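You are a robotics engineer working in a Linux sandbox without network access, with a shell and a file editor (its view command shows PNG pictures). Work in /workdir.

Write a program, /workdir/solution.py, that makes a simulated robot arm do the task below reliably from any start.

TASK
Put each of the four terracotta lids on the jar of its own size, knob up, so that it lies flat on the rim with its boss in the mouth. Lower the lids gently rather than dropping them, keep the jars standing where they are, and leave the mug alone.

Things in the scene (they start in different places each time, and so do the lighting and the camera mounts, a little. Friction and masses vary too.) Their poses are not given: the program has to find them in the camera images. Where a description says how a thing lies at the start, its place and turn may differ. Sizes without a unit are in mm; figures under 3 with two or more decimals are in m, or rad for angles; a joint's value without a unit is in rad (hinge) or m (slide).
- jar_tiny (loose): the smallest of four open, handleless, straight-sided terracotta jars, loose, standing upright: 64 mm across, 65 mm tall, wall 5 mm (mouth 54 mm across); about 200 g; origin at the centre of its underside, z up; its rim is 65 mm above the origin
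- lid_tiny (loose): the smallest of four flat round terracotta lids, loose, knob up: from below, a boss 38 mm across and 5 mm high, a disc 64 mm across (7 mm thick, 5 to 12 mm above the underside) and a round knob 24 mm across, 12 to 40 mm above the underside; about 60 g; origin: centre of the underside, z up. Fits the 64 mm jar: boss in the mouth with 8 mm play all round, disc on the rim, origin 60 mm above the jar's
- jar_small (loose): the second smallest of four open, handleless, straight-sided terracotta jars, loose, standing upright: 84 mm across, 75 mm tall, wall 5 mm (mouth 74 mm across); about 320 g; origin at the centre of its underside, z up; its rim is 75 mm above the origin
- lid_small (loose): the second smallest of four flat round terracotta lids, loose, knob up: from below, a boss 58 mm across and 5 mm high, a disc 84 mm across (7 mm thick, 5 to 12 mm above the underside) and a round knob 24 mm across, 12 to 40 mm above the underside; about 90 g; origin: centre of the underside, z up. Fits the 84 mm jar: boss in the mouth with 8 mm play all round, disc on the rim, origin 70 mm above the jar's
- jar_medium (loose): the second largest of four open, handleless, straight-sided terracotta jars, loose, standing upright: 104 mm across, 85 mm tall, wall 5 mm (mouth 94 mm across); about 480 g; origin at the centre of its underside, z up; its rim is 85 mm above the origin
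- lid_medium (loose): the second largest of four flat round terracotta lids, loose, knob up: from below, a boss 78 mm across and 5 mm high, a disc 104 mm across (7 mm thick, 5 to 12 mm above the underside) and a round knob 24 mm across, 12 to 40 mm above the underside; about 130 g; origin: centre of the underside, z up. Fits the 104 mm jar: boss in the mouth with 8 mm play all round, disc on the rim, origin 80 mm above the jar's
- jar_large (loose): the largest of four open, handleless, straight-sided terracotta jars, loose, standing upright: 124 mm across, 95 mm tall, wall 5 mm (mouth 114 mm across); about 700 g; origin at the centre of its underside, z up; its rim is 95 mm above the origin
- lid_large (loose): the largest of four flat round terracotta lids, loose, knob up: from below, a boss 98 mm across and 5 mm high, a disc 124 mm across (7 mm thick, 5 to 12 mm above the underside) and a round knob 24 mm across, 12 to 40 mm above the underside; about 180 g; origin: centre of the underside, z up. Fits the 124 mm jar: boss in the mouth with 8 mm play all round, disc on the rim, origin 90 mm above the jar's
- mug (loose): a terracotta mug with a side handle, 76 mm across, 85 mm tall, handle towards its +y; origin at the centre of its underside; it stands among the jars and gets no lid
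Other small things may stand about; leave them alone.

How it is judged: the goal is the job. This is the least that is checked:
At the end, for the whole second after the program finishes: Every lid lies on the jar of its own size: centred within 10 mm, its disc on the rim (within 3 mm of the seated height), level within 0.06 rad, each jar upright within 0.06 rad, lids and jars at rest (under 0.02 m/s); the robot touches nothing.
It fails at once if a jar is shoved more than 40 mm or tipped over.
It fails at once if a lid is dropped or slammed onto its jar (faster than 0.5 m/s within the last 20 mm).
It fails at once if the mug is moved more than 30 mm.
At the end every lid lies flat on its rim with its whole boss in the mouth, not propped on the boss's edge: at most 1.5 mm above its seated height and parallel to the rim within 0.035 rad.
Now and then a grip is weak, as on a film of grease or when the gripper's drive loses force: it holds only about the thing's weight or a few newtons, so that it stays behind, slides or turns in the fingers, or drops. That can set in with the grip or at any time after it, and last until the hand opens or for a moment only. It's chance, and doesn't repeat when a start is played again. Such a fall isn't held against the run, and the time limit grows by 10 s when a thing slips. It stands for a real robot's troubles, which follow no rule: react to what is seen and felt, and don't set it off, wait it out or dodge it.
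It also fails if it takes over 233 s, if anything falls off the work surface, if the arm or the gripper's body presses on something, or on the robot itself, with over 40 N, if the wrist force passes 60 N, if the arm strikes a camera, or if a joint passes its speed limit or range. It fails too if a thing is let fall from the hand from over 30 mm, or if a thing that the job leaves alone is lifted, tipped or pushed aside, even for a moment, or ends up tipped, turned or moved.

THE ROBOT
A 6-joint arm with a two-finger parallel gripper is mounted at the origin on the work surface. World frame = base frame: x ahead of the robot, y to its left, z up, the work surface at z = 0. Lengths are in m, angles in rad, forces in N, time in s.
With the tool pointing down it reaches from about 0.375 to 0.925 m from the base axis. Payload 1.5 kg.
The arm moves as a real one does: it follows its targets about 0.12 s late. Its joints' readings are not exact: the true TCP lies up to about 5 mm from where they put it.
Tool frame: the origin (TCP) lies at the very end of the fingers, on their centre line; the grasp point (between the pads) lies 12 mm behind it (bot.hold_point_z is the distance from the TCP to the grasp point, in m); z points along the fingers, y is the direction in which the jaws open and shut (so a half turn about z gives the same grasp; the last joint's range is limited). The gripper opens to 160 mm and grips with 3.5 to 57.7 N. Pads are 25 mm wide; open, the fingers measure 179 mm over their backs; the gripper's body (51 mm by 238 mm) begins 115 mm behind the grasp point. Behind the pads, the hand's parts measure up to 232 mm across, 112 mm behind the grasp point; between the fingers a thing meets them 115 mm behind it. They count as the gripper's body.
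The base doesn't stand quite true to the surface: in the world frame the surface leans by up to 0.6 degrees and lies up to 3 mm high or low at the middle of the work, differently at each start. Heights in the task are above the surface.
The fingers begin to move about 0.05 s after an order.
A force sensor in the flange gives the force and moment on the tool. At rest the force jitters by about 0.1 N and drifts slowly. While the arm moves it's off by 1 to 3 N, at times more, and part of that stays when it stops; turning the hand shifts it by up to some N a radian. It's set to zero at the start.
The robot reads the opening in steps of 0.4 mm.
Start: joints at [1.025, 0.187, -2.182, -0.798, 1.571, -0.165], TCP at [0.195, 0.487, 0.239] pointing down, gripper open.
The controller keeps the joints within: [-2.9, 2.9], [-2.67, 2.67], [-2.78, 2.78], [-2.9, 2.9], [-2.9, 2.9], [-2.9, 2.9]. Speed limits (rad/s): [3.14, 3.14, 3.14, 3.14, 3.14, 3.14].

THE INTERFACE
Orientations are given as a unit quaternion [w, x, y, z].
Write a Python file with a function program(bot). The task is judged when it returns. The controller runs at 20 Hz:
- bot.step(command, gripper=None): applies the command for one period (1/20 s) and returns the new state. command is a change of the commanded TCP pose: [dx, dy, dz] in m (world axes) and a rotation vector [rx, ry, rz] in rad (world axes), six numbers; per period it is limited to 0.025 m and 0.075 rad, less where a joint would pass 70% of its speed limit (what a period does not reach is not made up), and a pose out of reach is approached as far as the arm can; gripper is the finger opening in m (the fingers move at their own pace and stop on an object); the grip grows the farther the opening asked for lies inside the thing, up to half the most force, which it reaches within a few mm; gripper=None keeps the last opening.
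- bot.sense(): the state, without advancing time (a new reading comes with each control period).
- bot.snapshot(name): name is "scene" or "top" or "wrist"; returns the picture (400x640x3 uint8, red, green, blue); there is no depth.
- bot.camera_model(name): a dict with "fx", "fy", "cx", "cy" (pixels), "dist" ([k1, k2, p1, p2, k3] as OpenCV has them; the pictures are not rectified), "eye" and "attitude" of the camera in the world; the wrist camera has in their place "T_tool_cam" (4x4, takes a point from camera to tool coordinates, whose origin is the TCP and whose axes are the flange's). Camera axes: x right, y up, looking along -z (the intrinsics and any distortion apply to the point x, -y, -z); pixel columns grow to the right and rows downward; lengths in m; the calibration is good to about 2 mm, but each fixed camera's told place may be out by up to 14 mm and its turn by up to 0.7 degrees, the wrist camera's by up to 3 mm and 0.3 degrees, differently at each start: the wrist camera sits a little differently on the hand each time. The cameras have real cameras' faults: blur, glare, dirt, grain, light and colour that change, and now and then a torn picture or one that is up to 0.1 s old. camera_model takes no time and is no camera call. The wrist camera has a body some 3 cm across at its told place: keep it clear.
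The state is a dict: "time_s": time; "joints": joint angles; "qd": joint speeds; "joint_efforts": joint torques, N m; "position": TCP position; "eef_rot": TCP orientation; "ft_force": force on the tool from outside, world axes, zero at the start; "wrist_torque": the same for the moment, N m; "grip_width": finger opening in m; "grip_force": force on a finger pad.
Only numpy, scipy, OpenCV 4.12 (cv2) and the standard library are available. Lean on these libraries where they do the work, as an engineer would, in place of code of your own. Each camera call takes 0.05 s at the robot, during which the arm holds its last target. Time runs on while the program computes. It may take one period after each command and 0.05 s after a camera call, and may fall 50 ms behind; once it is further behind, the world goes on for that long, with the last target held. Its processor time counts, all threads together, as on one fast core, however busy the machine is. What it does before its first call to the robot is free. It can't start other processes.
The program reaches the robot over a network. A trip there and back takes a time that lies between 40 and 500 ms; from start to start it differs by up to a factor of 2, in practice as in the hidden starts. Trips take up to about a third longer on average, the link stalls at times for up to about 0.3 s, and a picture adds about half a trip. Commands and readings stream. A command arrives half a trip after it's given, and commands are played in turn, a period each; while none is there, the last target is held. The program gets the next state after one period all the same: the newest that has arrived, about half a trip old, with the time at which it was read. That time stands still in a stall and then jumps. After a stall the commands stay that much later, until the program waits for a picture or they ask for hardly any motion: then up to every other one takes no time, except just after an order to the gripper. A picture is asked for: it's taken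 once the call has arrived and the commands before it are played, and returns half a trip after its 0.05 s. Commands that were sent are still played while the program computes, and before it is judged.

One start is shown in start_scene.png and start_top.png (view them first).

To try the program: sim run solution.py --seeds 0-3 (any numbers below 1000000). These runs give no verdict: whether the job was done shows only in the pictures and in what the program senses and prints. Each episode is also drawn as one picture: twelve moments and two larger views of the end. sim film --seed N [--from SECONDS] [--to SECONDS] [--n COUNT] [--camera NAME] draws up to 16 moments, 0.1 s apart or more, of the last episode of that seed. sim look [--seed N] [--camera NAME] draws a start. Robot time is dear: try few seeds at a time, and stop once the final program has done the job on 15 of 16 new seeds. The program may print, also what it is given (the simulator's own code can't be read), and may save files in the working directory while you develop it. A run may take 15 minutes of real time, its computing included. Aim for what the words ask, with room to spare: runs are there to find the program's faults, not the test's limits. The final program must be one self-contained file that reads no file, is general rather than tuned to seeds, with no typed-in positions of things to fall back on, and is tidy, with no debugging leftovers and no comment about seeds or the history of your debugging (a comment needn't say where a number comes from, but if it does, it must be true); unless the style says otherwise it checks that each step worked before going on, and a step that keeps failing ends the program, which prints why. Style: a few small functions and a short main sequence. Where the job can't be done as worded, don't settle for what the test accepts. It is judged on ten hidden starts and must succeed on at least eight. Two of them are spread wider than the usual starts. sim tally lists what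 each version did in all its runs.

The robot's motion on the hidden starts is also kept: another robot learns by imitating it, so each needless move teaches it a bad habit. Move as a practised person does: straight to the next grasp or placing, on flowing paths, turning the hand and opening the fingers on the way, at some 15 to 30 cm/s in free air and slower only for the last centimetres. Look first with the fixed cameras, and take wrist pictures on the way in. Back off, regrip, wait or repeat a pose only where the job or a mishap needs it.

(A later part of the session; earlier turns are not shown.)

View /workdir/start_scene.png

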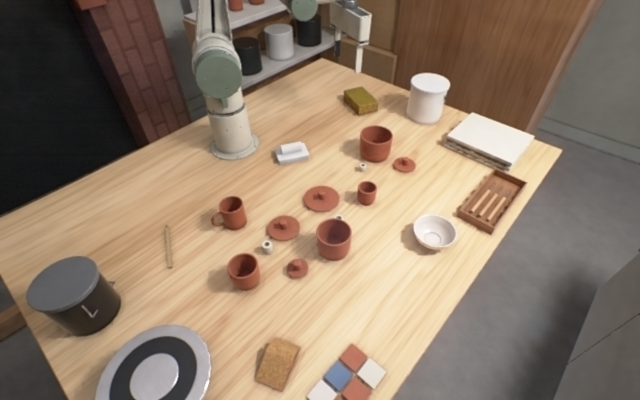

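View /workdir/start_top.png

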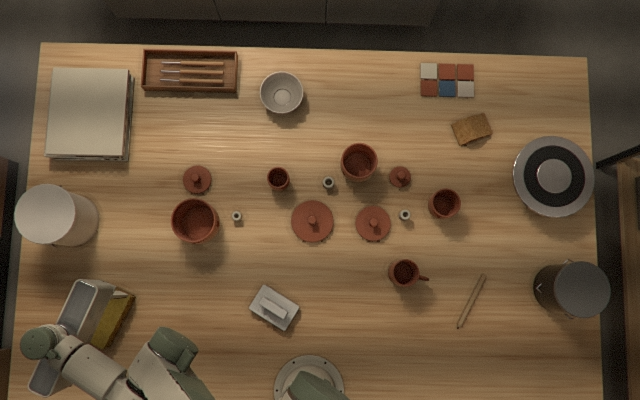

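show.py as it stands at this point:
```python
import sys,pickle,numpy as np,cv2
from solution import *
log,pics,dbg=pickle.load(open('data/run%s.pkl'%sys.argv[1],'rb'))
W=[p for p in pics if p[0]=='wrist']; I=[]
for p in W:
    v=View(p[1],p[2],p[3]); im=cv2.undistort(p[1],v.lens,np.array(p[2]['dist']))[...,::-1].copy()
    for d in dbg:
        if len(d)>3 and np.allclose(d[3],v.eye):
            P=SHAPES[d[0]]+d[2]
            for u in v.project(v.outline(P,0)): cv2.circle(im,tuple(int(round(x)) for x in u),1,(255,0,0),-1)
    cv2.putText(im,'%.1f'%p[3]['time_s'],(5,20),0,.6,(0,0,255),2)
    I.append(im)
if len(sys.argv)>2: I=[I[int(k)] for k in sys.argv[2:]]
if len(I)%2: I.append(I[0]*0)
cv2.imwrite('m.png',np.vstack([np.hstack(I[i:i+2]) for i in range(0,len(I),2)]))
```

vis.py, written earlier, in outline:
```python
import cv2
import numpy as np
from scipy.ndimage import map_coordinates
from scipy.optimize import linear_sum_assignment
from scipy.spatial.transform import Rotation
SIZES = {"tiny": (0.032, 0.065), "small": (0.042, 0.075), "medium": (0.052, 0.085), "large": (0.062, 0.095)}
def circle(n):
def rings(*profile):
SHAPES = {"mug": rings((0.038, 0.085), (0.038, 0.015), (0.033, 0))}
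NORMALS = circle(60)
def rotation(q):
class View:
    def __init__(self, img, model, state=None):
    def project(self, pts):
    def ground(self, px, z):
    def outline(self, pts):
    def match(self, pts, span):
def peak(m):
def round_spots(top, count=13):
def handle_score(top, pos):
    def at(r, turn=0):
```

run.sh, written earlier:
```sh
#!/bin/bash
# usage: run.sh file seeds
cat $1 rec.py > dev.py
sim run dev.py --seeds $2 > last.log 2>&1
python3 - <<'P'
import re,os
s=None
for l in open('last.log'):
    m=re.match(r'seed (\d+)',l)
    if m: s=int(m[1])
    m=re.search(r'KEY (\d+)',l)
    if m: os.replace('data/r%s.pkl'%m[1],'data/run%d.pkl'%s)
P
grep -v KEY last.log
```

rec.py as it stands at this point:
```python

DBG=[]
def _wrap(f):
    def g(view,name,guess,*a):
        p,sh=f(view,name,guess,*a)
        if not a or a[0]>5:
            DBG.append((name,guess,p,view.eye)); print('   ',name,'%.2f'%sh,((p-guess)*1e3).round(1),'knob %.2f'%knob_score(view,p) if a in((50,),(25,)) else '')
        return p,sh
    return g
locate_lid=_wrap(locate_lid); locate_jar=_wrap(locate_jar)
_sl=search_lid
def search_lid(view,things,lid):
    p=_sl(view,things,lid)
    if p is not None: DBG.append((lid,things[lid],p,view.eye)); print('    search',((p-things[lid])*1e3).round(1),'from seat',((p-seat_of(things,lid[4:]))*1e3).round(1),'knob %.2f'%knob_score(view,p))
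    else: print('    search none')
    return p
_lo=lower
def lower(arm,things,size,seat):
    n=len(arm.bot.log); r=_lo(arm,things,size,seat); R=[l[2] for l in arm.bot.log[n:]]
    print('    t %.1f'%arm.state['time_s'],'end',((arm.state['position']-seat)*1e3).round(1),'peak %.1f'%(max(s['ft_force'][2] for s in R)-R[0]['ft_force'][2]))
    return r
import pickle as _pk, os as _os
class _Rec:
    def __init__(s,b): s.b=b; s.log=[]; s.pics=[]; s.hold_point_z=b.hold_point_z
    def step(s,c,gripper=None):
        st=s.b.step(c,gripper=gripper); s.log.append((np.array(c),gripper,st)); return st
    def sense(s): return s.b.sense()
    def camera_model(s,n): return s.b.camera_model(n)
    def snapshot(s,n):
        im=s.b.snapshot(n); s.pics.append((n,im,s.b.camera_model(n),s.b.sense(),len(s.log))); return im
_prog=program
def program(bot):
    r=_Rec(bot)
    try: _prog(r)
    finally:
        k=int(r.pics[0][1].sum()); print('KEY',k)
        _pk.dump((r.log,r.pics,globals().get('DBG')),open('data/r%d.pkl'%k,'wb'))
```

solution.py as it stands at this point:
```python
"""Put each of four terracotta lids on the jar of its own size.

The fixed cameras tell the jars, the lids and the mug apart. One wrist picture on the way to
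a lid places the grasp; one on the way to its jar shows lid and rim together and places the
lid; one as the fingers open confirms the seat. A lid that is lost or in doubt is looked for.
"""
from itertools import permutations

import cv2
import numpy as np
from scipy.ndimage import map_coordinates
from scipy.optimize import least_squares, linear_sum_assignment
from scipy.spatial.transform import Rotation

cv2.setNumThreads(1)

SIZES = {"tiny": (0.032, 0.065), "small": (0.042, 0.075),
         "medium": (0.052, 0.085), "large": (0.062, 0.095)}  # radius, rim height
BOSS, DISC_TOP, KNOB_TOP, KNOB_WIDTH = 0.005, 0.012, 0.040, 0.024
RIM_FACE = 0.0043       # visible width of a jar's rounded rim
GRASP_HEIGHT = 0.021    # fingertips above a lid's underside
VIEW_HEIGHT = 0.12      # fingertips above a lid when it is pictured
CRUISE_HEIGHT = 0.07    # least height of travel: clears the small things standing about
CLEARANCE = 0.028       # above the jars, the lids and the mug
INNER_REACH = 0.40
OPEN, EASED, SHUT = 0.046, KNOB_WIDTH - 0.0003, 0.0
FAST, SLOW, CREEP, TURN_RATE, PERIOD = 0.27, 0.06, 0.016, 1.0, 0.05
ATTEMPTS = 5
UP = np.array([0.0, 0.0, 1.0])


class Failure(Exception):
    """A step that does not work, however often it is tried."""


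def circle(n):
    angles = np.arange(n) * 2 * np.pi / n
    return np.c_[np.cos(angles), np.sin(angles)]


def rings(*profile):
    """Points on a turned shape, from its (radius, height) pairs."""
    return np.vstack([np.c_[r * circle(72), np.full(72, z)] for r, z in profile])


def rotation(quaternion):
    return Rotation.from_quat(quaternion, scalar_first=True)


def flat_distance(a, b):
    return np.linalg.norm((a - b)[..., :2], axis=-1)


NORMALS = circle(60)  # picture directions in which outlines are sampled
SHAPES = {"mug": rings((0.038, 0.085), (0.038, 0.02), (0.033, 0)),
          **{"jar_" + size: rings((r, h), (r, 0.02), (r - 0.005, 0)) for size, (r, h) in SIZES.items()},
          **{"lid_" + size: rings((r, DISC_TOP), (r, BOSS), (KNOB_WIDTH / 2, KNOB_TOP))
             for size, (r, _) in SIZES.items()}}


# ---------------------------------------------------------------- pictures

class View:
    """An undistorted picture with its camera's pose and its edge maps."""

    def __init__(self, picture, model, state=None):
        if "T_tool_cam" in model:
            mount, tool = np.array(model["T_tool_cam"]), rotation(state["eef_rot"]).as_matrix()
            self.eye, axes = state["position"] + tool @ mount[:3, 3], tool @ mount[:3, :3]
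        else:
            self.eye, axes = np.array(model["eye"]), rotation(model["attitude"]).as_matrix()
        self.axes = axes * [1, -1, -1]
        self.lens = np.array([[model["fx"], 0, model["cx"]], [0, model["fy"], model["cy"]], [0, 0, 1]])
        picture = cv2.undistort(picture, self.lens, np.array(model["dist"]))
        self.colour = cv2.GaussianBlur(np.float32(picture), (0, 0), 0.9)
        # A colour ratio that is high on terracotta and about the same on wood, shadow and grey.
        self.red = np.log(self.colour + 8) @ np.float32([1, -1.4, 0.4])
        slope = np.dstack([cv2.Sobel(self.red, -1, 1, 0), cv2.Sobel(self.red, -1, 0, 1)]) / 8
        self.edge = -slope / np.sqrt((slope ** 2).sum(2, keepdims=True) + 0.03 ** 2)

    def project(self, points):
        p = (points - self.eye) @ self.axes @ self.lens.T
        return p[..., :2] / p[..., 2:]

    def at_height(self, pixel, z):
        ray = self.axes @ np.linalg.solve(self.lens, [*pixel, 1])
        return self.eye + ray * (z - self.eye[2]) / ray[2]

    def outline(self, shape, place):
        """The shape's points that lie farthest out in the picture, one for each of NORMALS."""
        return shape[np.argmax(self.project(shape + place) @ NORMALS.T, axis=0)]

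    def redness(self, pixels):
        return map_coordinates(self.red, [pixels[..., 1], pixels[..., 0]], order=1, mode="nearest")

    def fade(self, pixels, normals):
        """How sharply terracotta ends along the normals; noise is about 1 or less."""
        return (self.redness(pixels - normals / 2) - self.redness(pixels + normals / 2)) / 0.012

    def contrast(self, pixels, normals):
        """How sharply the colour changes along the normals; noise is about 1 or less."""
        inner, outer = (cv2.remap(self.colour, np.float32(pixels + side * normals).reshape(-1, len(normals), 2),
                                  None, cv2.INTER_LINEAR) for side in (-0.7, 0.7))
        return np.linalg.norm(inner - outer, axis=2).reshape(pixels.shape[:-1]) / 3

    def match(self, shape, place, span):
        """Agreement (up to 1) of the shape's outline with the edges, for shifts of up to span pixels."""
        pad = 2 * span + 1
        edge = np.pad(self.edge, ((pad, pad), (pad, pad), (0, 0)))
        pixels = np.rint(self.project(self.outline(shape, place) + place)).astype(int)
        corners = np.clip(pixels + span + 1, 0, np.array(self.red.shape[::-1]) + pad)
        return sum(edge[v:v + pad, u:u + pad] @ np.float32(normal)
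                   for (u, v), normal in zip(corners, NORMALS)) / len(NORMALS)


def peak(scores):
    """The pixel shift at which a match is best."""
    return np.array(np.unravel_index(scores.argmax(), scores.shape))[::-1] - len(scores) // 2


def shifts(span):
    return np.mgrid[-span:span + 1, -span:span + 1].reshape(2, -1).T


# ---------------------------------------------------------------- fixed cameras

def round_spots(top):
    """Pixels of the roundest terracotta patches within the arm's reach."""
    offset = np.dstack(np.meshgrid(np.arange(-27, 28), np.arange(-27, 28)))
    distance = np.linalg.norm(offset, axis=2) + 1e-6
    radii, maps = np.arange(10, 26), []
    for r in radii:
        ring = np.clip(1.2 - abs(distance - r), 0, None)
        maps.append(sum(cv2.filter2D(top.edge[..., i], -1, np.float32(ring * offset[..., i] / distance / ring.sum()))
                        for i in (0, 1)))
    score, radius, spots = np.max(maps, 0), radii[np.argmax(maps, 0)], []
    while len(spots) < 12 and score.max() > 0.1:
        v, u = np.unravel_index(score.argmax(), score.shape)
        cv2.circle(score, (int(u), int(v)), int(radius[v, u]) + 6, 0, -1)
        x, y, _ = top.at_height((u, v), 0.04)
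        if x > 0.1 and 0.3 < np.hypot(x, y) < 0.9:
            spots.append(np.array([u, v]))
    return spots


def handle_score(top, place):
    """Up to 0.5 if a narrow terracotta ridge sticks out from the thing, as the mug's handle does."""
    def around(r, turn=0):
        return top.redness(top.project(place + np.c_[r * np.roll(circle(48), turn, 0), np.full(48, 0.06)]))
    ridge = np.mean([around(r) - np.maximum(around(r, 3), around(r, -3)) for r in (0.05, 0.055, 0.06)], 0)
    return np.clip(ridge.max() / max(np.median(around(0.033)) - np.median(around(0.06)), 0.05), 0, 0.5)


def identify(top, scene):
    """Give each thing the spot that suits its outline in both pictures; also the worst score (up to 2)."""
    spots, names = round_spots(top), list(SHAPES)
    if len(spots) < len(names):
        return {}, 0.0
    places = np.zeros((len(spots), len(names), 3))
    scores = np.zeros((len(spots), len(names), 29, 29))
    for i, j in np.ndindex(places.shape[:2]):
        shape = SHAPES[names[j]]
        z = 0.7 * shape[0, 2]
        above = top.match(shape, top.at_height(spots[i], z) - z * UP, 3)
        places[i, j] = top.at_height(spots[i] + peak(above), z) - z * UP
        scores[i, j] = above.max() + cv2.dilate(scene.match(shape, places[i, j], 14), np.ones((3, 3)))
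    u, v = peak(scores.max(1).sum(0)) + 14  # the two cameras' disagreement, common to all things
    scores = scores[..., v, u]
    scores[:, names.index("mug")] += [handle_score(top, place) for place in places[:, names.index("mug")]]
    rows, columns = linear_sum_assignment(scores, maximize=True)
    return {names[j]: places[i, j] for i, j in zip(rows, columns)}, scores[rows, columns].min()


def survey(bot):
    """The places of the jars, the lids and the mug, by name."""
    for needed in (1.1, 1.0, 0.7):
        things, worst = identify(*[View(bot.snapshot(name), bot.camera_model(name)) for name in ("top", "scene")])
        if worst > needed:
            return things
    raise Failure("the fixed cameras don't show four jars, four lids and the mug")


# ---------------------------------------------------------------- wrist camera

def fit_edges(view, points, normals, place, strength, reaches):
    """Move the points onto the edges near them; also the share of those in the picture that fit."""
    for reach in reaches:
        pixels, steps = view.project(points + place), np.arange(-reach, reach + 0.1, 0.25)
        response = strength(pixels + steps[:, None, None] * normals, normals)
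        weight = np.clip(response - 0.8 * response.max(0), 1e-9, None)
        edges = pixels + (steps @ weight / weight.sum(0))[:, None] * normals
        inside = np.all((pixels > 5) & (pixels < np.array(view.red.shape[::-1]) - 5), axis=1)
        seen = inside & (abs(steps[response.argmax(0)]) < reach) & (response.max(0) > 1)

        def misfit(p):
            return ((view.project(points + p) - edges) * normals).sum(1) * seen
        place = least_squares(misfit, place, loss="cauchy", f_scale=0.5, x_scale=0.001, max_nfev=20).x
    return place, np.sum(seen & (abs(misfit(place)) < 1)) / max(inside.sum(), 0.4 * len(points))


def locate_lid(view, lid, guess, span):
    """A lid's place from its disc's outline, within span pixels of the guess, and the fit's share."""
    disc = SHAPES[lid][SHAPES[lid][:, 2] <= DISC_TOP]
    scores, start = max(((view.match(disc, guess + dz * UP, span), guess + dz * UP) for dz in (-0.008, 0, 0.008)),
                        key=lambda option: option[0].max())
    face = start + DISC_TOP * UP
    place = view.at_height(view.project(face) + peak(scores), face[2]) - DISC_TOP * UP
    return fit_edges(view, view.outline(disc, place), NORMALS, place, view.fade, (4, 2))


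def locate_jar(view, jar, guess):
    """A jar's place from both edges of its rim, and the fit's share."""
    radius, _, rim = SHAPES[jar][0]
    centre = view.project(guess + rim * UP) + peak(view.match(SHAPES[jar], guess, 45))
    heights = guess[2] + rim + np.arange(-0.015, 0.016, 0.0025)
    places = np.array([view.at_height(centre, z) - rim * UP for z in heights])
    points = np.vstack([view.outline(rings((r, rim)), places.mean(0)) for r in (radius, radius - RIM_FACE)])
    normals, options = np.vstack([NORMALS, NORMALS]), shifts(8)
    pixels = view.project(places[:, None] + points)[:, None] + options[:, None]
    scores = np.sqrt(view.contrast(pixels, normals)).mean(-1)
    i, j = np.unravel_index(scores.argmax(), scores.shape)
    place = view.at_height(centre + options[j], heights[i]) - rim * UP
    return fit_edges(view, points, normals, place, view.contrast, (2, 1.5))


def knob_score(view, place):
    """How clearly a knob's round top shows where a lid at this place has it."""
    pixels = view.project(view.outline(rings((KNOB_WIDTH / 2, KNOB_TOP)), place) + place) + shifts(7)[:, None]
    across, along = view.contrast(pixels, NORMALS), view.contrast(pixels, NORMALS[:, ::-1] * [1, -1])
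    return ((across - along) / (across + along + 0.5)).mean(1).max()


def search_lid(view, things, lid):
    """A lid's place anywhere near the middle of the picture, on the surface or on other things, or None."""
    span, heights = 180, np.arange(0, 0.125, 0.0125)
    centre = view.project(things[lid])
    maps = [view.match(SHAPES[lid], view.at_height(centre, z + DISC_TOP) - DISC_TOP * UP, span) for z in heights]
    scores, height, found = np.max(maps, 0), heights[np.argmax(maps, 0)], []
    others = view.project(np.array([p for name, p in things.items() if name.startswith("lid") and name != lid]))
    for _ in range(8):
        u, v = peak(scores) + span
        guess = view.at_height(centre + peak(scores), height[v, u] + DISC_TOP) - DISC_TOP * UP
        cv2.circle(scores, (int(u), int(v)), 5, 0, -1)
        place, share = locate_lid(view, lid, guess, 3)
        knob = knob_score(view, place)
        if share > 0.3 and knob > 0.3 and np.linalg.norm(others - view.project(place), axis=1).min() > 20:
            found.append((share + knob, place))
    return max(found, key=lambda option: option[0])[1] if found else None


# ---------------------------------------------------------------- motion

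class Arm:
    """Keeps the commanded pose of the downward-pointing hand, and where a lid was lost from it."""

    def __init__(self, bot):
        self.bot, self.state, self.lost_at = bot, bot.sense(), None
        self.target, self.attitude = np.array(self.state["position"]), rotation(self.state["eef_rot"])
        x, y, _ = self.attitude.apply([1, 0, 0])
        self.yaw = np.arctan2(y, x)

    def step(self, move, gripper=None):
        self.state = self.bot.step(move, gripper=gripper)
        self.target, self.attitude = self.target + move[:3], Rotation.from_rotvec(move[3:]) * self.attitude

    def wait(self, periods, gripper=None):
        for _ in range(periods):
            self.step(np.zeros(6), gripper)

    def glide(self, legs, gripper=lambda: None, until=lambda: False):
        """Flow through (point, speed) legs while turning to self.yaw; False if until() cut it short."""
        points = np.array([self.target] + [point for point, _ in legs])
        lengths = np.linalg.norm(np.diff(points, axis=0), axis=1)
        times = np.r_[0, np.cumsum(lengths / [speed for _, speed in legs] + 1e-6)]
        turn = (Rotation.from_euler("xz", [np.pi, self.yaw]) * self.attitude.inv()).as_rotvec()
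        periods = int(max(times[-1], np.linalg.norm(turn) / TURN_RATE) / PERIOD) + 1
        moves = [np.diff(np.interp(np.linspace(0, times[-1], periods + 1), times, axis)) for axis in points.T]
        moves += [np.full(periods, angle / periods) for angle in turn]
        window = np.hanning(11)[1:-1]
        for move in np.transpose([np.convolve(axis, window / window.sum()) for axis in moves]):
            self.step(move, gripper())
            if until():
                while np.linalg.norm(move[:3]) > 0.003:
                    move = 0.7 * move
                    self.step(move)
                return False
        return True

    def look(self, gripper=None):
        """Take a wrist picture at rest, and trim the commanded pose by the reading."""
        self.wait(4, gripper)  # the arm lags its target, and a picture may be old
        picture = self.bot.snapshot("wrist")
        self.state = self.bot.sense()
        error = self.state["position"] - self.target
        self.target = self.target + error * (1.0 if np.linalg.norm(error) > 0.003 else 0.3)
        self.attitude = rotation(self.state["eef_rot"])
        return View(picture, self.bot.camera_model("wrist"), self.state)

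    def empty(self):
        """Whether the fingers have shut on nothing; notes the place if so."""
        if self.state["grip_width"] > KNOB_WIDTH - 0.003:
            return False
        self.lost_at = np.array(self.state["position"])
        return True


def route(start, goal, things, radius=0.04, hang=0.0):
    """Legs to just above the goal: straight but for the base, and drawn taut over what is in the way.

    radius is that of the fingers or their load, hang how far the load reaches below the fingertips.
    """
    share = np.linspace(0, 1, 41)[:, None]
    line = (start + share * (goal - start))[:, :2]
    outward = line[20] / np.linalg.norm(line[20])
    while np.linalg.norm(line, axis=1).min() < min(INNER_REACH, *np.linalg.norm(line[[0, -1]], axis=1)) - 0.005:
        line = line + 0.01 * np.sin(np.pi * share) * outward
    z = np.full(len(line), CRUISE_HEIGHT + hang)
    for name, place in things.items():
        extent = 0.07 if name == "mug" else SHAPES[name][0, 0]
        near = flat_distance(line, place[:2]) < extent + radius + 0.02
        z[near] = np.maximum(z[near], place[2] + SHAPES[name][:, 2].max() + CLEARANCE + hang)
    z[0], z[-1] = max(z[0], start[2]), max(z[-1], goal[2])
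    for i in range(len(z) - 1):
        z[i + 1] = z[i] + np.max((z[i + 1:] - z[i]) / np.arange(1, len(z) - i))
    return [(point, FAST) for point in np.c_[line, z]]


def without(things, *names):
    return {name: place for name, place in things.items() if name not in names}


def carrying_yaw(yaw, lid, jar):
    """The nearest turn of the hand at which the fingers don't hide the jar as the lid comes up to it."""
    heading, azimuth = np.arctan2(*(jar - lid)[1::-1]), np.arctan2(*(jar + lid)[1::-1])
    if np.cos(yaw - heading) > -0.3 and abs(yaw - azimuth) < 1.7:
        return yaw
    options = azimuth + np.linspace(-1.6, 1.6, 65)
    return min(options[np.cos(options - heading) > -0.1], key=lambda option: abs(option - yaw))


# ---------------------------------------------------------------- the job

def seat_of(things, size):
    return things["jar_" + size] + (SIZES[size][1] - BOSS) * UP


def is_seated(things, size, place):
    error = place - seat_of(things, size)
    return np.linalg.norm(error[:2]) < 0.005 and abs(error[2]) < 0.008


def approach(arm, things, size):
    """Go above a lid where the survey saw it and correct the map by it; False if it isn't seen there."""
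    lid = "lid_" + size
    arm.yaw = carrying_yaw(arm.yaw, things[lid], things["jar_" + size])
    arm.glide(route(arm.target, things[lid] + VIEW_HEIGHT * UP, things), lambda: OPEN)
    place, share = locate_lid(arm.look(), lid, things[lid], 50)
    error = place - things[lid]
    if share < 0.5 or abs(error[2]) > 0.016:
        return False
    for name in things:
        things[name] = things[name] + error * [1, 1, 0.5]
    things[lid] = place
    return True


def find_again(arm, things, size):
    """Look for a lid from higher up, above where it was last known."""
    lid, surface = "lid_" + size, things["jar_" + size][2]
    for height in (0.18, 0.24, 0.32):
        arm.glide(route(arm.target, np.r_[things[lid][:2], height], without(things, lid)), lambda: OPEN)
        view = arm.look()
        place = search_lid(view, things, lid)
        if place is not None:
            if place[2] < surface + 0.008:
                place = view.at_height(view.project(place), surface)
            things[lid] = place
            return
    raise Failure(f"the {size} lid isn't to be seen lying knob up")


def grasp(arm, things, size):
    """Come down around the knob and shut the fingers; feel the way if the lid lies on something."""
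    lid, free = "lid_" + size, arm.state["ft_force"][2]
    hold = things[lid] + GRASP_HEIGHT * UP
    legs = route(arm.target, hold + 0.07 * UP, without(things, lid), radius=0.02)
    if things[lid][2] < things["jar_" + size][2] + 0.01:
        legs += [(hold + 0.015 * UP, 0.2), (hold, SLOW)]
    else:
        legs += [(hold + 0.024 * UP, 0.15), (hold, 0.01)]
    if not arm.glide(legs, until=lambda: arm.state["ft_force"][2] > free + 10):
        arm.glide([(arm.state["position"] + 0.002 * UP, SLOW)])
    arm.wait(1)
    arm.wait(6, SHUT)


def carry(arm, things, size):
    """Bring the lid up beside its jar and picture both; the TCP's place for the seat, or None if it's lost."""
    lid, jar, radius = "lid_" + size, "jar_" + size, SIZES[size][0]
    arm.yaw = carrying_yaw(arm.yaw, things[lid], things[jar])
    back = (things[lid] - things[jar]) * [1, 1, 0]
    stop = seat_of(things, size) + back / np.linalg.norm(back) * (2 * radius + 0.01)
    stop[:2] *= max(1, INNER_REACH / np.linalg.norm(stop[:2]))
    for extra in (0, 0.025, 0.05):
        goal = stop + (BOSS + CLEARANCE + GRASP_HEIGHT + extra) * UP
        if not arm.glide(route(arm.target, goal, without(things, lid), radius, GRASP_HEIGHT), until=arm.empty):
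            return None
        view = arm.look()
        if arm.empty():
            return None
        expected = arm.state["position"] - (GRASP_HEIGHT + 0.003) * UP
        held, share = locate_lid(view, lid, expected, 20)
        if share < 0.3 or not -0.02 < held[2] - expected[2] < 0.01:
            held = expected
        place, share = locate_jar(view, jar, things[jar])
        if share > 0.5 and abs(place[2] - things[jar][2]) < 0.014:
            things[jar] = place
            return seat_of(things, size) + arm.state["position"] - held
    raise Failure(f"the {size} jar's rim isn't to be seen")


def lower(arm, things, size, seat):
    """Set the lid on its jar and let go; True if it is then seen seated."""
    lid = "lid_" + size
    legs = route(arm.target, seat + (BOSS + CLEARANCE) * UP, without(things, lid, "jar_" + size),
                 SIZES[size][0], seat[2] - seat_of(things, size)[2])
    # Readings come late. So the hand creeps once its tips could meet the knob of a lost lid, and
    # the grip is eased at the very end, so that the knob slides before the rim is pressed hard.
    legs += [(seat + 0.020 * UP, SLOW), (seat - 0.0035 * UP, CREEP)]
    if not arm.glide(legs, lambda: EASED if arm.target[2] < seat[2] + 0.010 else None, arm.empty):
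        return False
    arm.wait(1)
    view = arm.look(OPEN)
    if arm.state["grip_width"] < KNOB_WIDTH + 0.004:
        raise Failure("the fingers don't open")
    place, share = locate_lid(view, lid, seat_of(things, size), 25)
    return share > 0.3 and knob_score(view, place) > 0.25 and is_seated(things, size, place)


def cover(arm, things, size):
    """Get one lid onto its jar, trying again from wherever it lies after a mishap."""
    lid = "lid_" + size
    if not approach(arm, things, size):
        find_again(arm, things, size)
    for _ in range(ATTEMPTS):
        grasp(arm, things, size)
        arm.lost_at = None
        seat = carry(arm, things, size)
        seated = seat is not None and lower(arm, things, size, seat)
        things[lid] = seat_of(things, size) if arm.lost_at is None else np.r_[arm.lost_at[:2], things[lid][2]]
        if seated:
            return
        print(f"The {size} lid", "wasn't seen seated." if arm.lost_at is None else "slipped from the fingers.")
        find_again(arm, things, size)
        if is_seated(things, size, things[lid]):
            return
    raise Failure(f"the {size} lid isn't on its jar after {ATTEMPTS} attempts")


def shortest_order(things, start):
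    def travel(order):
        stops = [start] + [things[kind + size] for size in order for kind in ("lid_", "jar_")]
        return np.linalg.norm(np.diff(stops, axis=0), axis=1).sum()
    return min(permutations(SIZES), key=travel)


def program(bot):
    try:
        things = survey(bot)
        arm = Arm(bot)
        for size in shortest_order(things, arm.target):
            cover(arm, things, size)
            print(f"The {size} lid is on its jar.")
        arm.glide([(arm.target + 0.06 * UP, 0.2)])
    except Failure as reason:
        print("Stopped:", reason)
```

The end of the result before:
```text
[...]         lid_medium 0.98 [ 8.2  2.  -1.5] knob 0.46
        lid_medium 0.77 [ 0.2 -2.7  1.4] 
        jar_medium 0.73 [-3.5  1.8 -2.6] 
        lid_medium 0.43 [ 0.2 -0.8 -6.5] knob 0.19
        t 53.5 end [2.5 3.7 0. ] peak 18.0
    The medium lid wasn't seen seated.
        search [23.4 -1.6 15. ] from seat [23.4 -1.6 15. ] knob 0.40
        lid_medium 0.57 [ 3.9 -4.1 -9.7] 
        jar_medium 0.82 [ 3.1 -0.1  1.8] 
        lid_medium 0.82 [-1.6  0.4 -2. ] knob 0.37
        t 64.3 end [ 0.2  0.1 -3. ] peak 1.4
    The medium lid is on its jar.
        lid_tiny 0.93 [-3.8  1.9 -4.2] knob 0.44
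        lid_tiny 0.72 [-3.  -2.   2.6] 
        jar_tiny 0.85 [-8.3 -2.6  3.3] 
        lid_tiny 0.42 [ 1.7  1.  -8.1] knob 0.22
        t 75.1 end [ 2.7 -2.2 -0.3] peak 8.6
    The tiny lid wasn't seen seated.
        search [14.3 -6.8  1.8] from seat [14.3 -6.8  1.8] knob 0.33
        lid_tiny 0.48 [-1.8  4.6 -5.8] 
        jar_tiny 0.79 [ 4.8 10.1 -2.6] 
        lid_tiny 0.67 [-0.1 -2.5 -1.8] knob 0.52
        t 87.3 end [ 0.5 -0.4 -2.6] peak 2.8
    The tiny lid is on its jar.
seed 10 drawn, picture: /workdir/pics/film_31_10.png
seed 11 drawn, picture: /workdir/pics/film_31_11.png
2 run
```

```bash
cd /workdir; python3 - <<'E'
s=open('solution.py').read()
s=s.replace("and abs(error[2]) < 0.008","and -0.005 < error[2] < 0.008")
open('solution.py','w').write(s)
open('inj.py','w').write(s+'''
_carry=carry; _step=Arm.step; N=[None]
AT={'large':[22],'medium':[16],'small':[30],'tiny':[26]}
def carry(arm,things,size):
    N[0]=AT[size].pop() if AT[size] else None
    s=_carry(arm,things,size)
    return s
def step(self,move,gripper=None):
    if N[0] is not None:
        N[0]-=1
        if N[0]==0: gripper=0.027
        if N[0]==-3: gripper=0.0; N[0]=None
    _step(self,move,gripper)
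Arm.step=step
''')
E
./run.sh inj.py 12-13
```

```text
seed 12: ran (14.72 s, 0.85 s of it while the program computed)
  peaks (forces smoothed over 0.04 s; joint_speed as a share of its limit): {'wrist_N': 3.69, 'joint_speed': 0.28}
  printed:
        lid_large 0.87 [  1.9 -17.    4.6] knob 0.44
    The large lid slipped from the fingers.
        search none
        search none
        search none
    Stopped: the large lid isn't to be seen lying knob up
seed 13: ran (52.77 s, 1.44 s of it while the program computed)
  peaks (forces smoothed over 0.04 s; joint_speed as a share of its limit): {'wrist_N': 18.99, 'joint_speed': 0.34}
  printed:
        lid_small 0.90 [-10.8 -14.8  -0.7] knob 0.56
        lid_small 0.75 [ 1.2 -3.   2.2] 
        jar_small 0.93 [ 3.6 -0.2  1.4] 
        t 9.3 end [-75.7   2.1  31.7] peak 1.4
    The small lid slipped from the fingers.
        search [-4.5  6.9  6.4] from seat [-81.4  12.  -65.4] knob 0.59
        lid_small 0.63 [-1.3  0.2  0.7] 
        jar_small 0.97 [12.5 -0.9 -0.5] 
        lid_small 0.50 [3.7 6.5 4.7] knob 0.49
        t 18.4 end [-0.1  0.4 -3.5] peak 6.0
    The small lid wasn't seen seated.
        search [3.9 6.3 3.2] from seat [3.9 6.3 3.2] knob 0.54
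        lid_small 0.62 [-2.7 -0.7  0.1] 
        jar_small 0.86 [-6.1  3.  -0.3] 
        lid_small 0.62 [ 1.6  0.1 -0.7] knob 0.35
        t 30.7 end [ 0.2  0.2 -3.3] peak 0.5
    The small lid is on its jar.
        lid_large 0.78 [-2.6  0.9  2.5] knob 0.47
    The large lid slipped from the fingers.
        search none
        search [  39.6 -128.7   79.1] from seat [-1.3 -0.6 -9.7] knob 0.30
    The large lid slipped from the fingers.
        search none
        search none
        search none
    Stopped: the large lid isn't to be seen lying knob up
seed 12 drawn, picture: /workdir/pics/film_33_12.png
seed 13 drawn, picture: /workdir/pics/film_33_13.png
2 run
```

```bash
cd /workdir; python3 show.py 12; cp m.png m2.png; python3 show.py 13; sim film --seed 12 --from 6.6 --to 8.2 --n 16
```

View /workdir/m2.png

View /workdir/m.png

```text
picture: /workdir/pics/part_1_12.png
```

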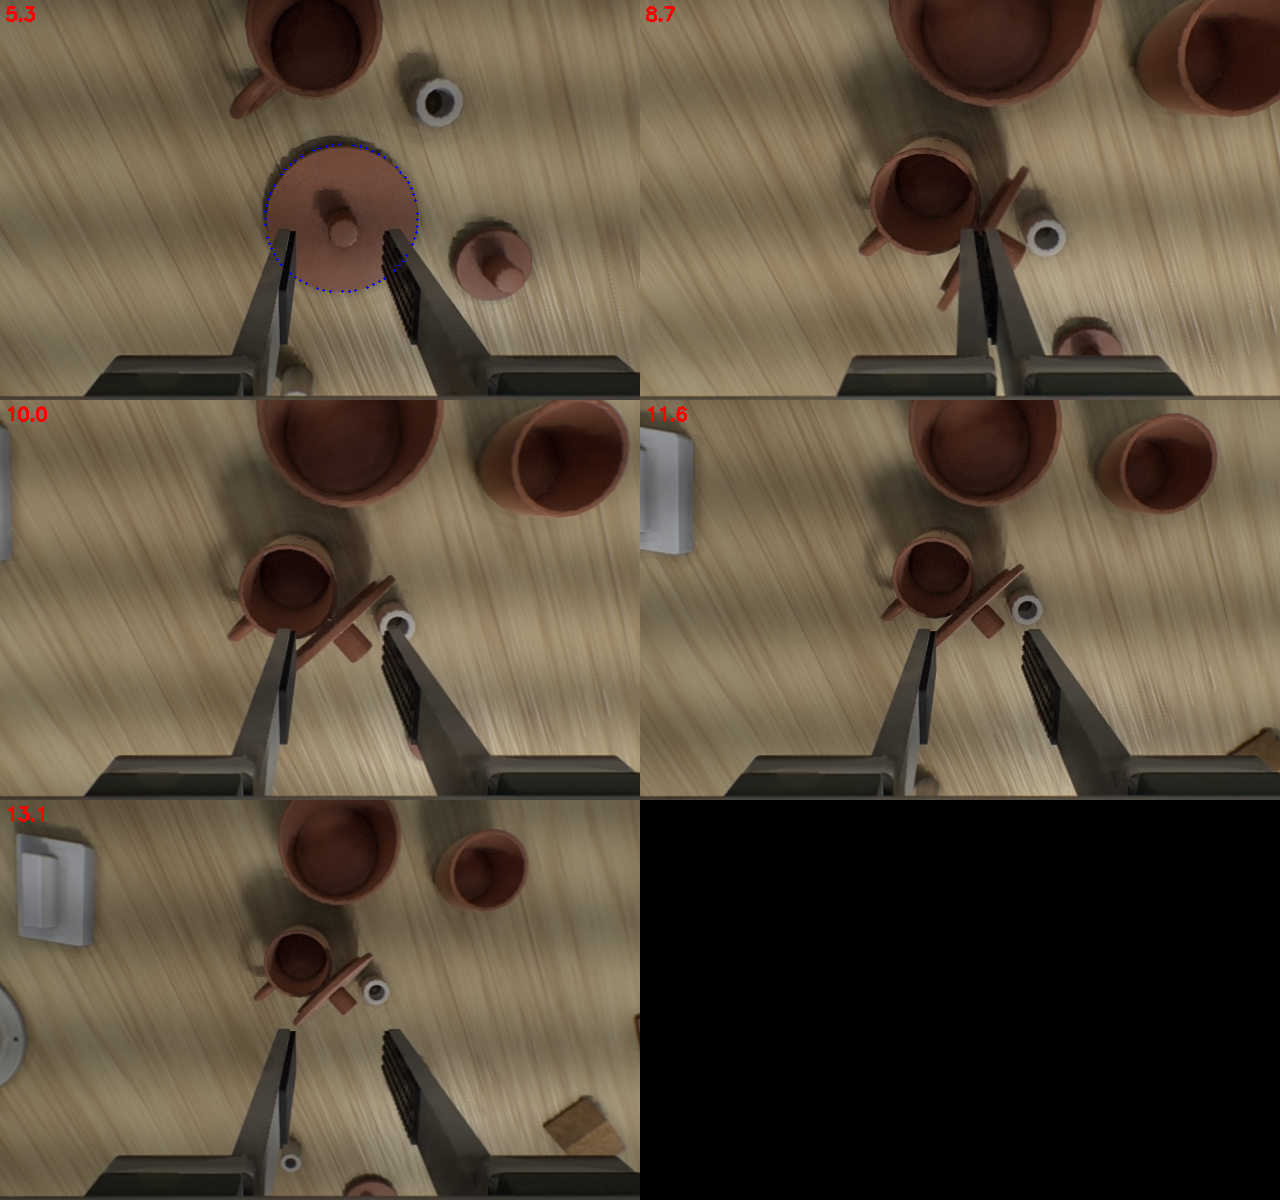

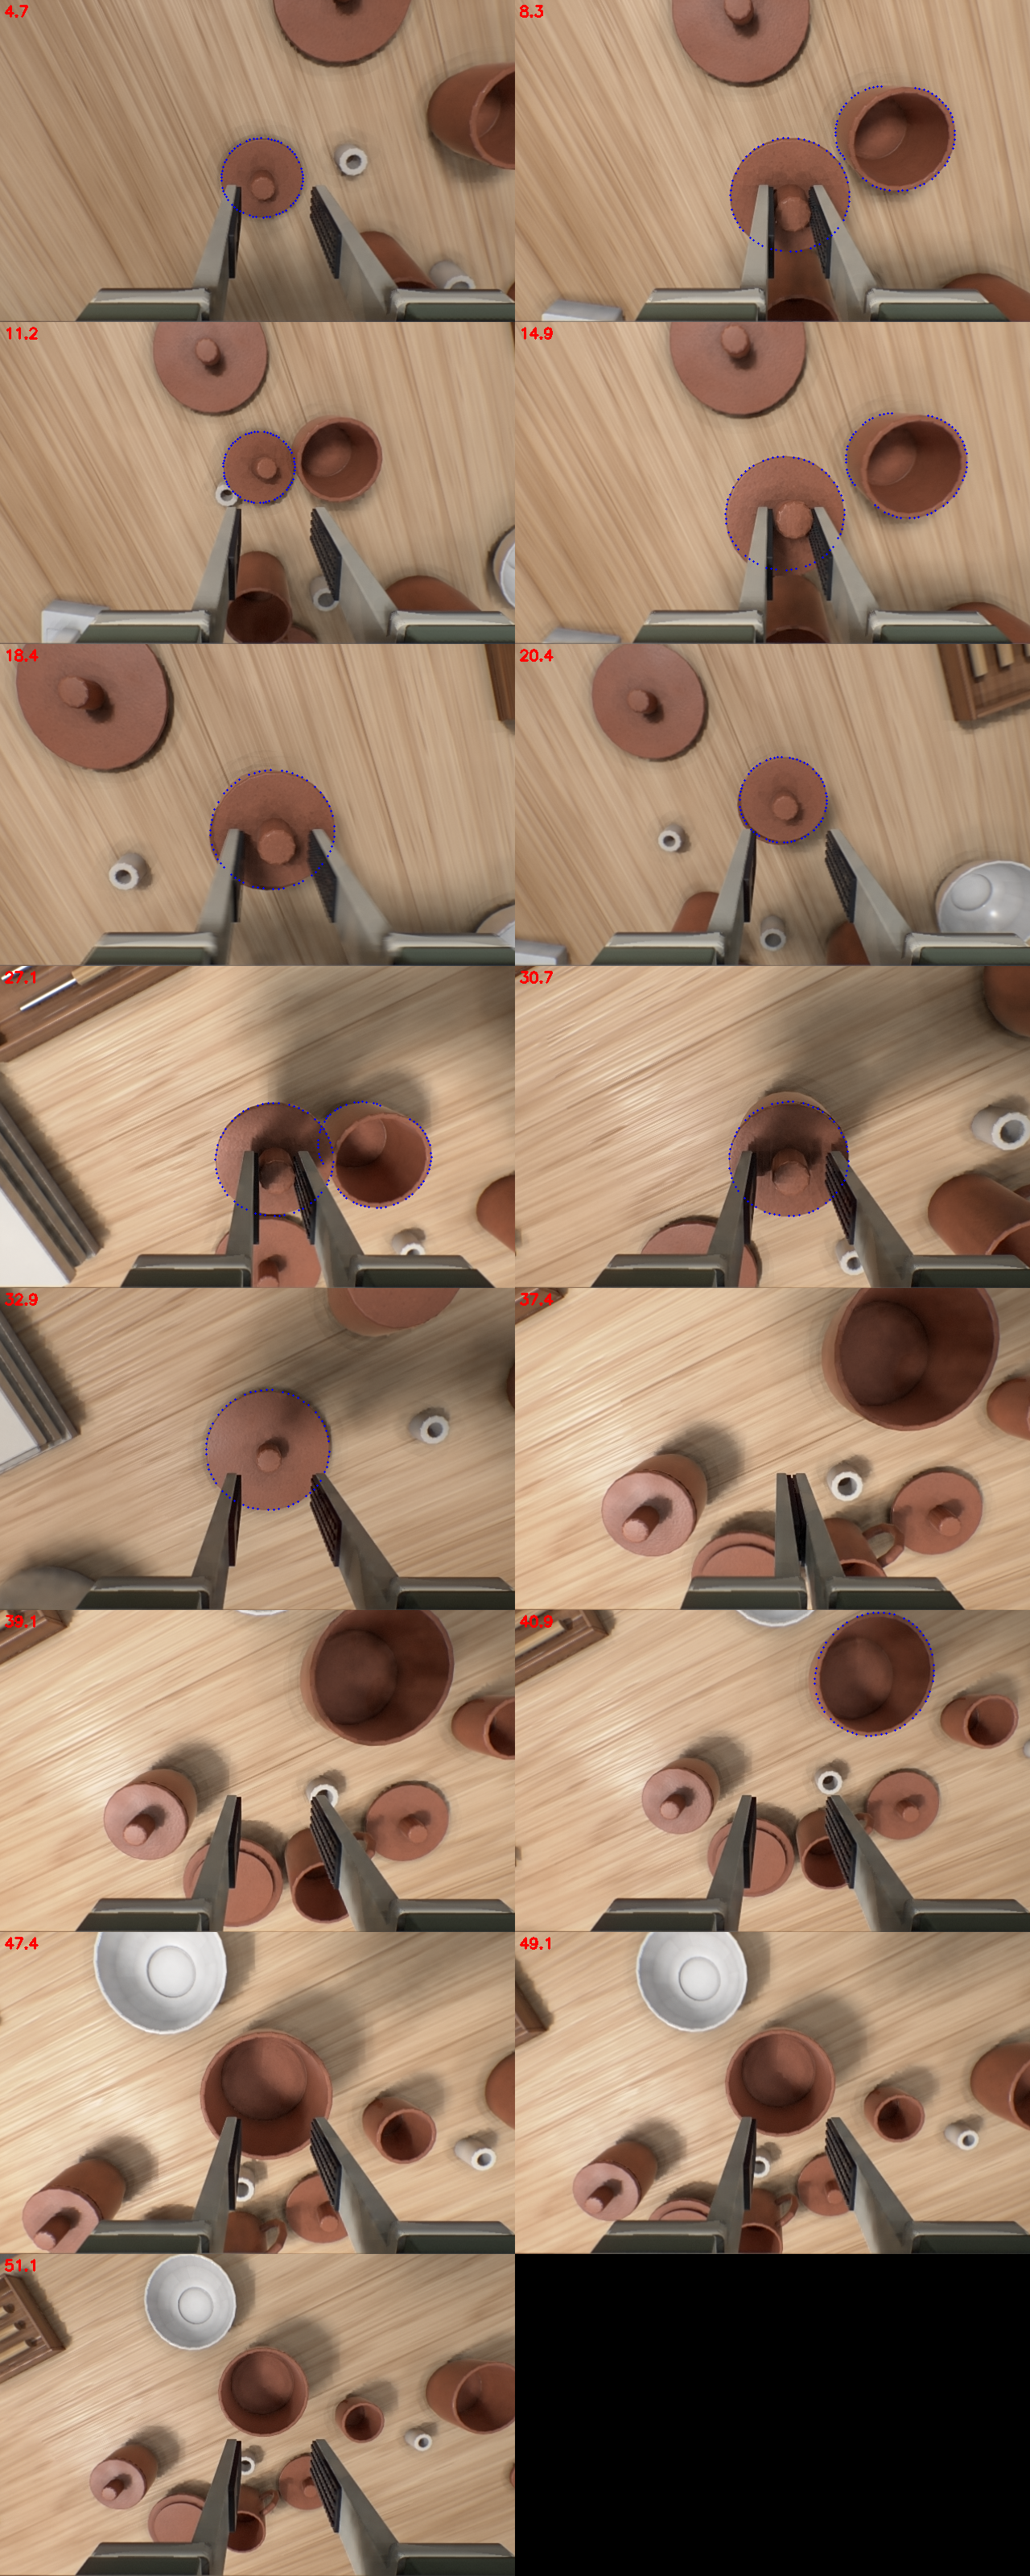

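```bash
cd /workdir; python3 - <<'E'
s=open('solution.py').read()
def rep(a,b):
    global s
    assert s.count(a)==1,a
    s=s.replace(a,b)
rep('''def search_lid(view, things, lid):
    """A lid's place anywhere near the middle of the picture, on the surface or on other things, or None."""
    span, heights = 180, np.arange(0, 0.125, 0.0125)
''','''def search_lid(view, things, size):
    """A lid's place anywhere near the middle of the picture, on the surface or on other things, or None."""
    lid, seat, span, heights = "lid_" + size, seat_of(things, size), 180, np.arange(0, 0.125, 0.0125)
''')
rep('''        if share > 0.3 and knob > 0.3 and np.linalg.norm(others - view.project(place), axis=1).min() > 20:
''','''        other_lid = np.linalg.norm(others - view.project(place), axis=1).min() < 20
        bare_rim = flat_distance(place, seat) < 0.008 and place[2] < seat[2] - 0.005
        if share > 0.3 and knob > 0.32 and not other_lid and not bare_rim:
''')
rep('search_lid(view, things, lid)','search_lid(view, things, size)')
rep('''def seat_of(things, size):
    return things["jar_" + size] + (SIZES[size][1] - BOSS) * UP


''','')
rep('''NORMALS = circle(60)''','''def seat_of(things, size):
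    """Where a lid's origin lies once it is on its jar."""
    return things["jar_" + size] + (SIZES[size][1] - BOSS) * UP


NORMALS = circle(60)''')
open('solution.py','w').write(s)
r=open('rec.py').read()
r=r.replace('''def search_lid(view,things,lid):
    p=_sl(view,things,lid)''','''def search_lid(view,things,size):
    lid='lid_'+size; p=_sl(view,things,size)''')
open('rec.py','w').write(r)
E
cat > t3.py <<'E'
from solution import *
import vis,pickle,glob,io,contextlib
rng=np.random.default_rng(0)
for f in sorted(glob.glob('data/s0*.pkl')):
    d=pickle.load(open(f,'rb'))
    with contextlib.redirect_stdout(io.StringIO()): ref=vis.survey(vis.View(d['top'],d['top_m']),vis.View(d['scene'],d['scene_m']))
    out=[]
    for k in range(6):
        I=[]
        for n in ('top','scene'):
            im=np.float32(d[n])
            if k:   # extra haze on a random thing, plus blur and grain
                v=View(d[n],d[n+'_m']); c=v.project(list(ref.values())[rng.integers(9)])+rng.normal(0,10,2)
                y,x=np.mgrid[:400,:640]; a=0.7*np.exp(-((x-c[0])**2+(y-c[1])**2)/2/45**2)[...,None]
                im=cv2.GaussianBlur(im*(1-a)+a*im[100:300,150:500].mean(),(0,0),.8)+rng.normal(0,4,im.shape)
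            I.append(View(np.uint8(im.clip(0,255)),d[n+'_m']))
        th,w=identify(*I)
        out.append('%.2f%s'%(w,'' if max(np.linalg.norm(th[n]-ref[n]) for n in ref)<.012 else ' WRONG '+','.join(n for n in ref if np.linalg.norm(th[n]-ref[n])>.012)))
    print(f,out)
E
python3 t3.py; ./run.sh solution.py 20-23
```

```text
data/s000.pkl ['1.51', '1.17', '0.93', '1.26', '1.17', '1.07']
data/s001.pkl ['1.19', '0.78', '0.67', '1.06', '0.75', '0.84']
data/s002.pkl ['1.66', '1.19', '1.02', '1.20', '1.29', '1.21']
data/s003.pkl ['1.46', '0.41 WRONG jar_medium', '1.30', '1.20', '0.43 WRONG jar_small,jar_tiny', '1.15']
data/s004.pkl ['1.62', '1.30', '1.22', '1.36', '1.37', '0.96']
data/s005.pkl ['1.56', '1.20', '1.22', '1.25', '1.08', '1.09']
data/s006.pkl ['1.72', '1.20', '1.13', '0.81 WRONG mug', '1.31', '1.01']
data/s007.pkl ['1.57', '1.19', '0.96', '0.87', '0.61 WRONG jar_tiny', '1.05']
data/s008.pkl ['1.71', '1.25', '1.11', '0.91 WRONG mug', '1.24', '1.18']
data/s009.pkl ['1.61', '1.23', '1.23', '1.47', '1.29', '1.24']
data/s010.pkl ['1.49', '0.88', '0.81', '1.06', '0.97', '1.11']
data/s011.pkl ['1.51', '1.15', '1.15', '0.84', '1.31', '1.12']
data/s012.pkl ['1.55', '1.28', '0.96', '1.12', '0.30 WRONG jar_medium', '1.03']
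data/s013.pkl ['1.41', '0.59 WRONG lid_tiny', '1.13', '0.85 WRONG mug', '0.29 WRONG lid_medium', '0.39 WRONG lid_small']
data/s014.pkl ['1.74', '1.28', '1.29', '1.37', '1.38', '1.16']
data/s015.pkl ['1.71', '1.29', '1.39', '1.32', '1.21', '1.21']
data/s016.pkl ['1.50', '0.95', '0.74', '1.16', '1.23', '0.99']
data/s017.pkl ['1.54', '1.17', '1.34', '1.13', '1.03', '1.05']
seed 20: ran (48.38 s, 0.7 s of it while the program computed)
  peaks (forces smoothed over 0.04 s; joint_speed as a share of its limit): {'wrist_N': 25.97, 'joint_speed': 0.41}
  printed:
        lid_medium 0.97 [7.  8.3 0.8] knob 0.49
        lid_medium 0.73 [ 0.  -1.9  1.1] 
        jar_medium 0.95 [ 0.2 -0.9 -0.1] 
        lid_medium 0.80 [ 0.8  0.8 -1.1] knob 0.33
        t 12.7 end [ 0.5  0.2 -3.3] peak 1.4
    The medium lid is on its jar.
        lid_small 0.98 [-2.4  2.5 -1.9] knob 0.48
        lid_small 0.65 [-1.9  0.4  1.1] 
        jar_small 0.78 [-5.1  1.3  0.5] 
        lid_small 0.70 [-0.5 -0.7 -2.3] knob 0.34
        t 23.6 end [ 0.1 -0.4 -3.5] peak 1.7
    The small lid is on its jar.
        lid_large 0.87 [0.2 0.9 0.1] knob 0.46
        lid_large 0.65 [-1.6  0.3  2.7] 
        jar_large 0.83 [-7.2  0.6  4.4] 
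        lid_large 0.78 [ 1.3 -0.8 -0.2] knob 0.32
        t 34.1 end [ 0.2  0.  -3.5] peak 8.3
    The large lid is on its jar.
        lid_tiny 0.92 [-2.6  2.8 -0.1] knob 0.54
        lid_tiny 0.58 [-0.8  1.2  2.6] 
        jar_tiny 0.90 [-3.1  2.2 -4.8] 
        lid_tiny 0.48 [ 3.  -3.2 10.1] knob 0.29
        t 43.9 end [ 1.2 -3.3 -0.9] peak 11.8
    The tiny lid wasn't seen seated.
        search [ 1.2 -0.8  5.6] from seat [ 1.2 -0.8  5.6] knob 0.47
    The tiny lid is on its jar.
seed 21: ran (45.12 s, 0.62 s of it while the program computed)
  peaks (forces smoothed over 0.04 s; joint_speed as a share of its limit): {'wrist_N': 11.97, 'joint_speed': 0.44}
  printed:
        lid_medium 0.80 [-11.5 -15.9   0.5] knob 0.48
        lid_medium 0.85 [ 0.  -1.6  1.3] 
        jar_medium 0.88 [ 2.  -2.8  0.9] 
        lid_medium 0.53 [0.  1.9 0.8] knob 0.40
        t 11.9 end [ 1.1  0.8 -2.5] peak 1.1
    The medium lid is on its jar.
        lid_tiny 1.00 [-1.5 -2.7 -3.6] knob 0.54
        lid_tiny 0.62 [-2.8 -0.3 -5.8] 
        jar_tiny 0.81 [-0.5  4.3  3.2] 
        lid_tiny 0.53 [-0.  -0.6 -4.4] knob 0.47
        t 22.5 end [ 0.2 -0.  -3.3] peak 1.5
    The tiny lid is on its jar.
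        lid_small 0.88 [0.2 2.4 1.2] knob 0.50
        lid_small 0.80 [-1.7  1.4  0.5] 
        jar_small 0.96 [-1.8  3.1  2.5] 
        lid_small 0.77 [ 0.7 -0.5 -2.4] knob 0.37
        t 31.7 end [-0.1 -0.1 -3.7] peak 1.2
    The small lid is on its jar.
        lid_large 0.78 [ 0.3 -1.2  5.5] knob 0.51
        lid_large 0.75 [-0.7 -0.6  2. ] 
        jar_large 0.91 [ 4.  -1.3 -2.7] 
        lid_large 0.82 [1.2 0.5 1.6] knob 0.44
        t 42.6 end [ 0.1  0.2 -3.5] peak 13.1
    The large lid is on its jar.
seed 22: ran (50.13 s, 0.54 s of it while the program computed)
  peaks (forces smoothed over 0.04 s; joint_speed as a share of its limit): {'wrist_N': 11.67, 'joint_speed': 0.26}
  printed:
        lid_small 1.00 [ 5.3 -1.9 -3.2] knob 0.56
        lid_small 0.77 [ 0.3 -1.8 -0.5] 
        jar_small 0.85 [ 1.9  3.7 -0.4] 
        lid_small 0.53 [ 0.1  2.1 -1.7] knob 0.57
        t 14.8 end [ 0.7  0.8 -2.6] peak 1.4
    The small lid is on its jar.
        lid_medium 0.87 [-2.5  0.5 -4.4] knob 0.57
        lid_medium 0.88 [ 0.5 -0.7  3.3] 
        jar_medium 0.88 [4.1 2.5 0.7] 
        lid_medium 0.77 [ 0.7  0.6 -2. ] knob 0.64
        t 24.5 end [ 0.3  0.3 -3.3] peak 1.7
    The medium lid is on its jar.
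        lid_tiny 1.00 [ 3.7 -2.4 -0. ] knob 0.52
        lid_tiny 0.82 [ 1.  -0.   0.4] 
        jar_tiny 0.87 [-0.6  4.9 -0. ] 
        lid_tiny 0.53 [ 0.3  1.1 -1.5] knob 0.54
        t 36.0 end [ 0.3  0.1 -3.2] peak 2.2
    The tiny lid is on its jar.
        lid_large 0.88 [-1.5  4.2  1.5] knob 0.53
        lid_large 0.82 [ 0.7 -0.3  1.6] 
        jar_large 0.88 [ 0.3  0.6 -2.8] 
        lid_large 0.72 [0.2 0.3 2.1] knob 0.56
        t 47.3 end [ 0.1  0.4 -3.4] peak 1.9
    The large lid is on its jar.
seed 23: ran (47.43 s, 0.59 s of it while the program computed)
  peaks (forces smoothed over 0.04 s; joint_speed as a share of its limit): {'wrist_N': 12.76, 'joint_speed': 0.29}
  printed:
        lid_large 0.88 [6.3 3.7 7.7] knob 0.50
        lid_large 0.75 [ 0.8 -1.3  0. ] 
        jar_large 0.86 [-0.7  0.2 -0. ] 
        lid_large 0.55 [1.4 2.5 5.5] knob 0.36
        t 12.8 end [ 1.1  0.8 -2.6] peak 12.3
    The large lid is on its jar.
        lid_medium 0.88 [-3.5  0.  -0.7] knob 0.49
        lid_medium 0.70 [ 0.8 -1.1  2.5] 
        jar_medium 0.90 [ 0.8  0.8 -1. ] 
        lid_medium 0.67 [0.2 1.4 0.1] knob 0.42
        t 22.2 end [ 0.3  0.6 -3.3] peak 12.3
    The medium lid is on its jar.
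        lid_small 1.00 [2.4 2.1 1. ] knob 0.57
    The small lid slipped from the fingers.
        search [ 1.2 -0.8  1.2] from seat [  61.9 -165.1  -68.3] knob 0.56
        lid_small 0.82 [ 0.5 -2.1  0.3] 
        jar_small 0.93 [-2.7  1.5 -0.2] 
        lid_small 0.67 [ 0.9  0.6 -2. ] knob 0.32
        t 35.3 end [ 0.4  0.3 -3. ] peak 1.1
    The small lid is on its jar.
        lid_tiny 0.98 [-3.6 -1.1 -3.8] knob 0.57
        lid_tiny 0.78 [ 1.1 -1.   1.6] 
        jar_tiny 0.92 [-1.4  1.6 -0.1] 
        lid_tiny 0.68 [ 0.2  0.2 -3.7] knob 0.42
        t 45.0 end [ 0.2  0.4 -3.1] peak 1.1
    The tiny lid is on its jar.
seed 20 drawn, picture: /workdir/pics/film_37_20.png
seed 21 drawn, picture: /workdir/pics/film_37_21.png
seed 22 drawn, picture: /workdir/pics/film_37_22.png
seed 23 drawn, picture: /workdir/pics/film_37_23.png
4 run
```

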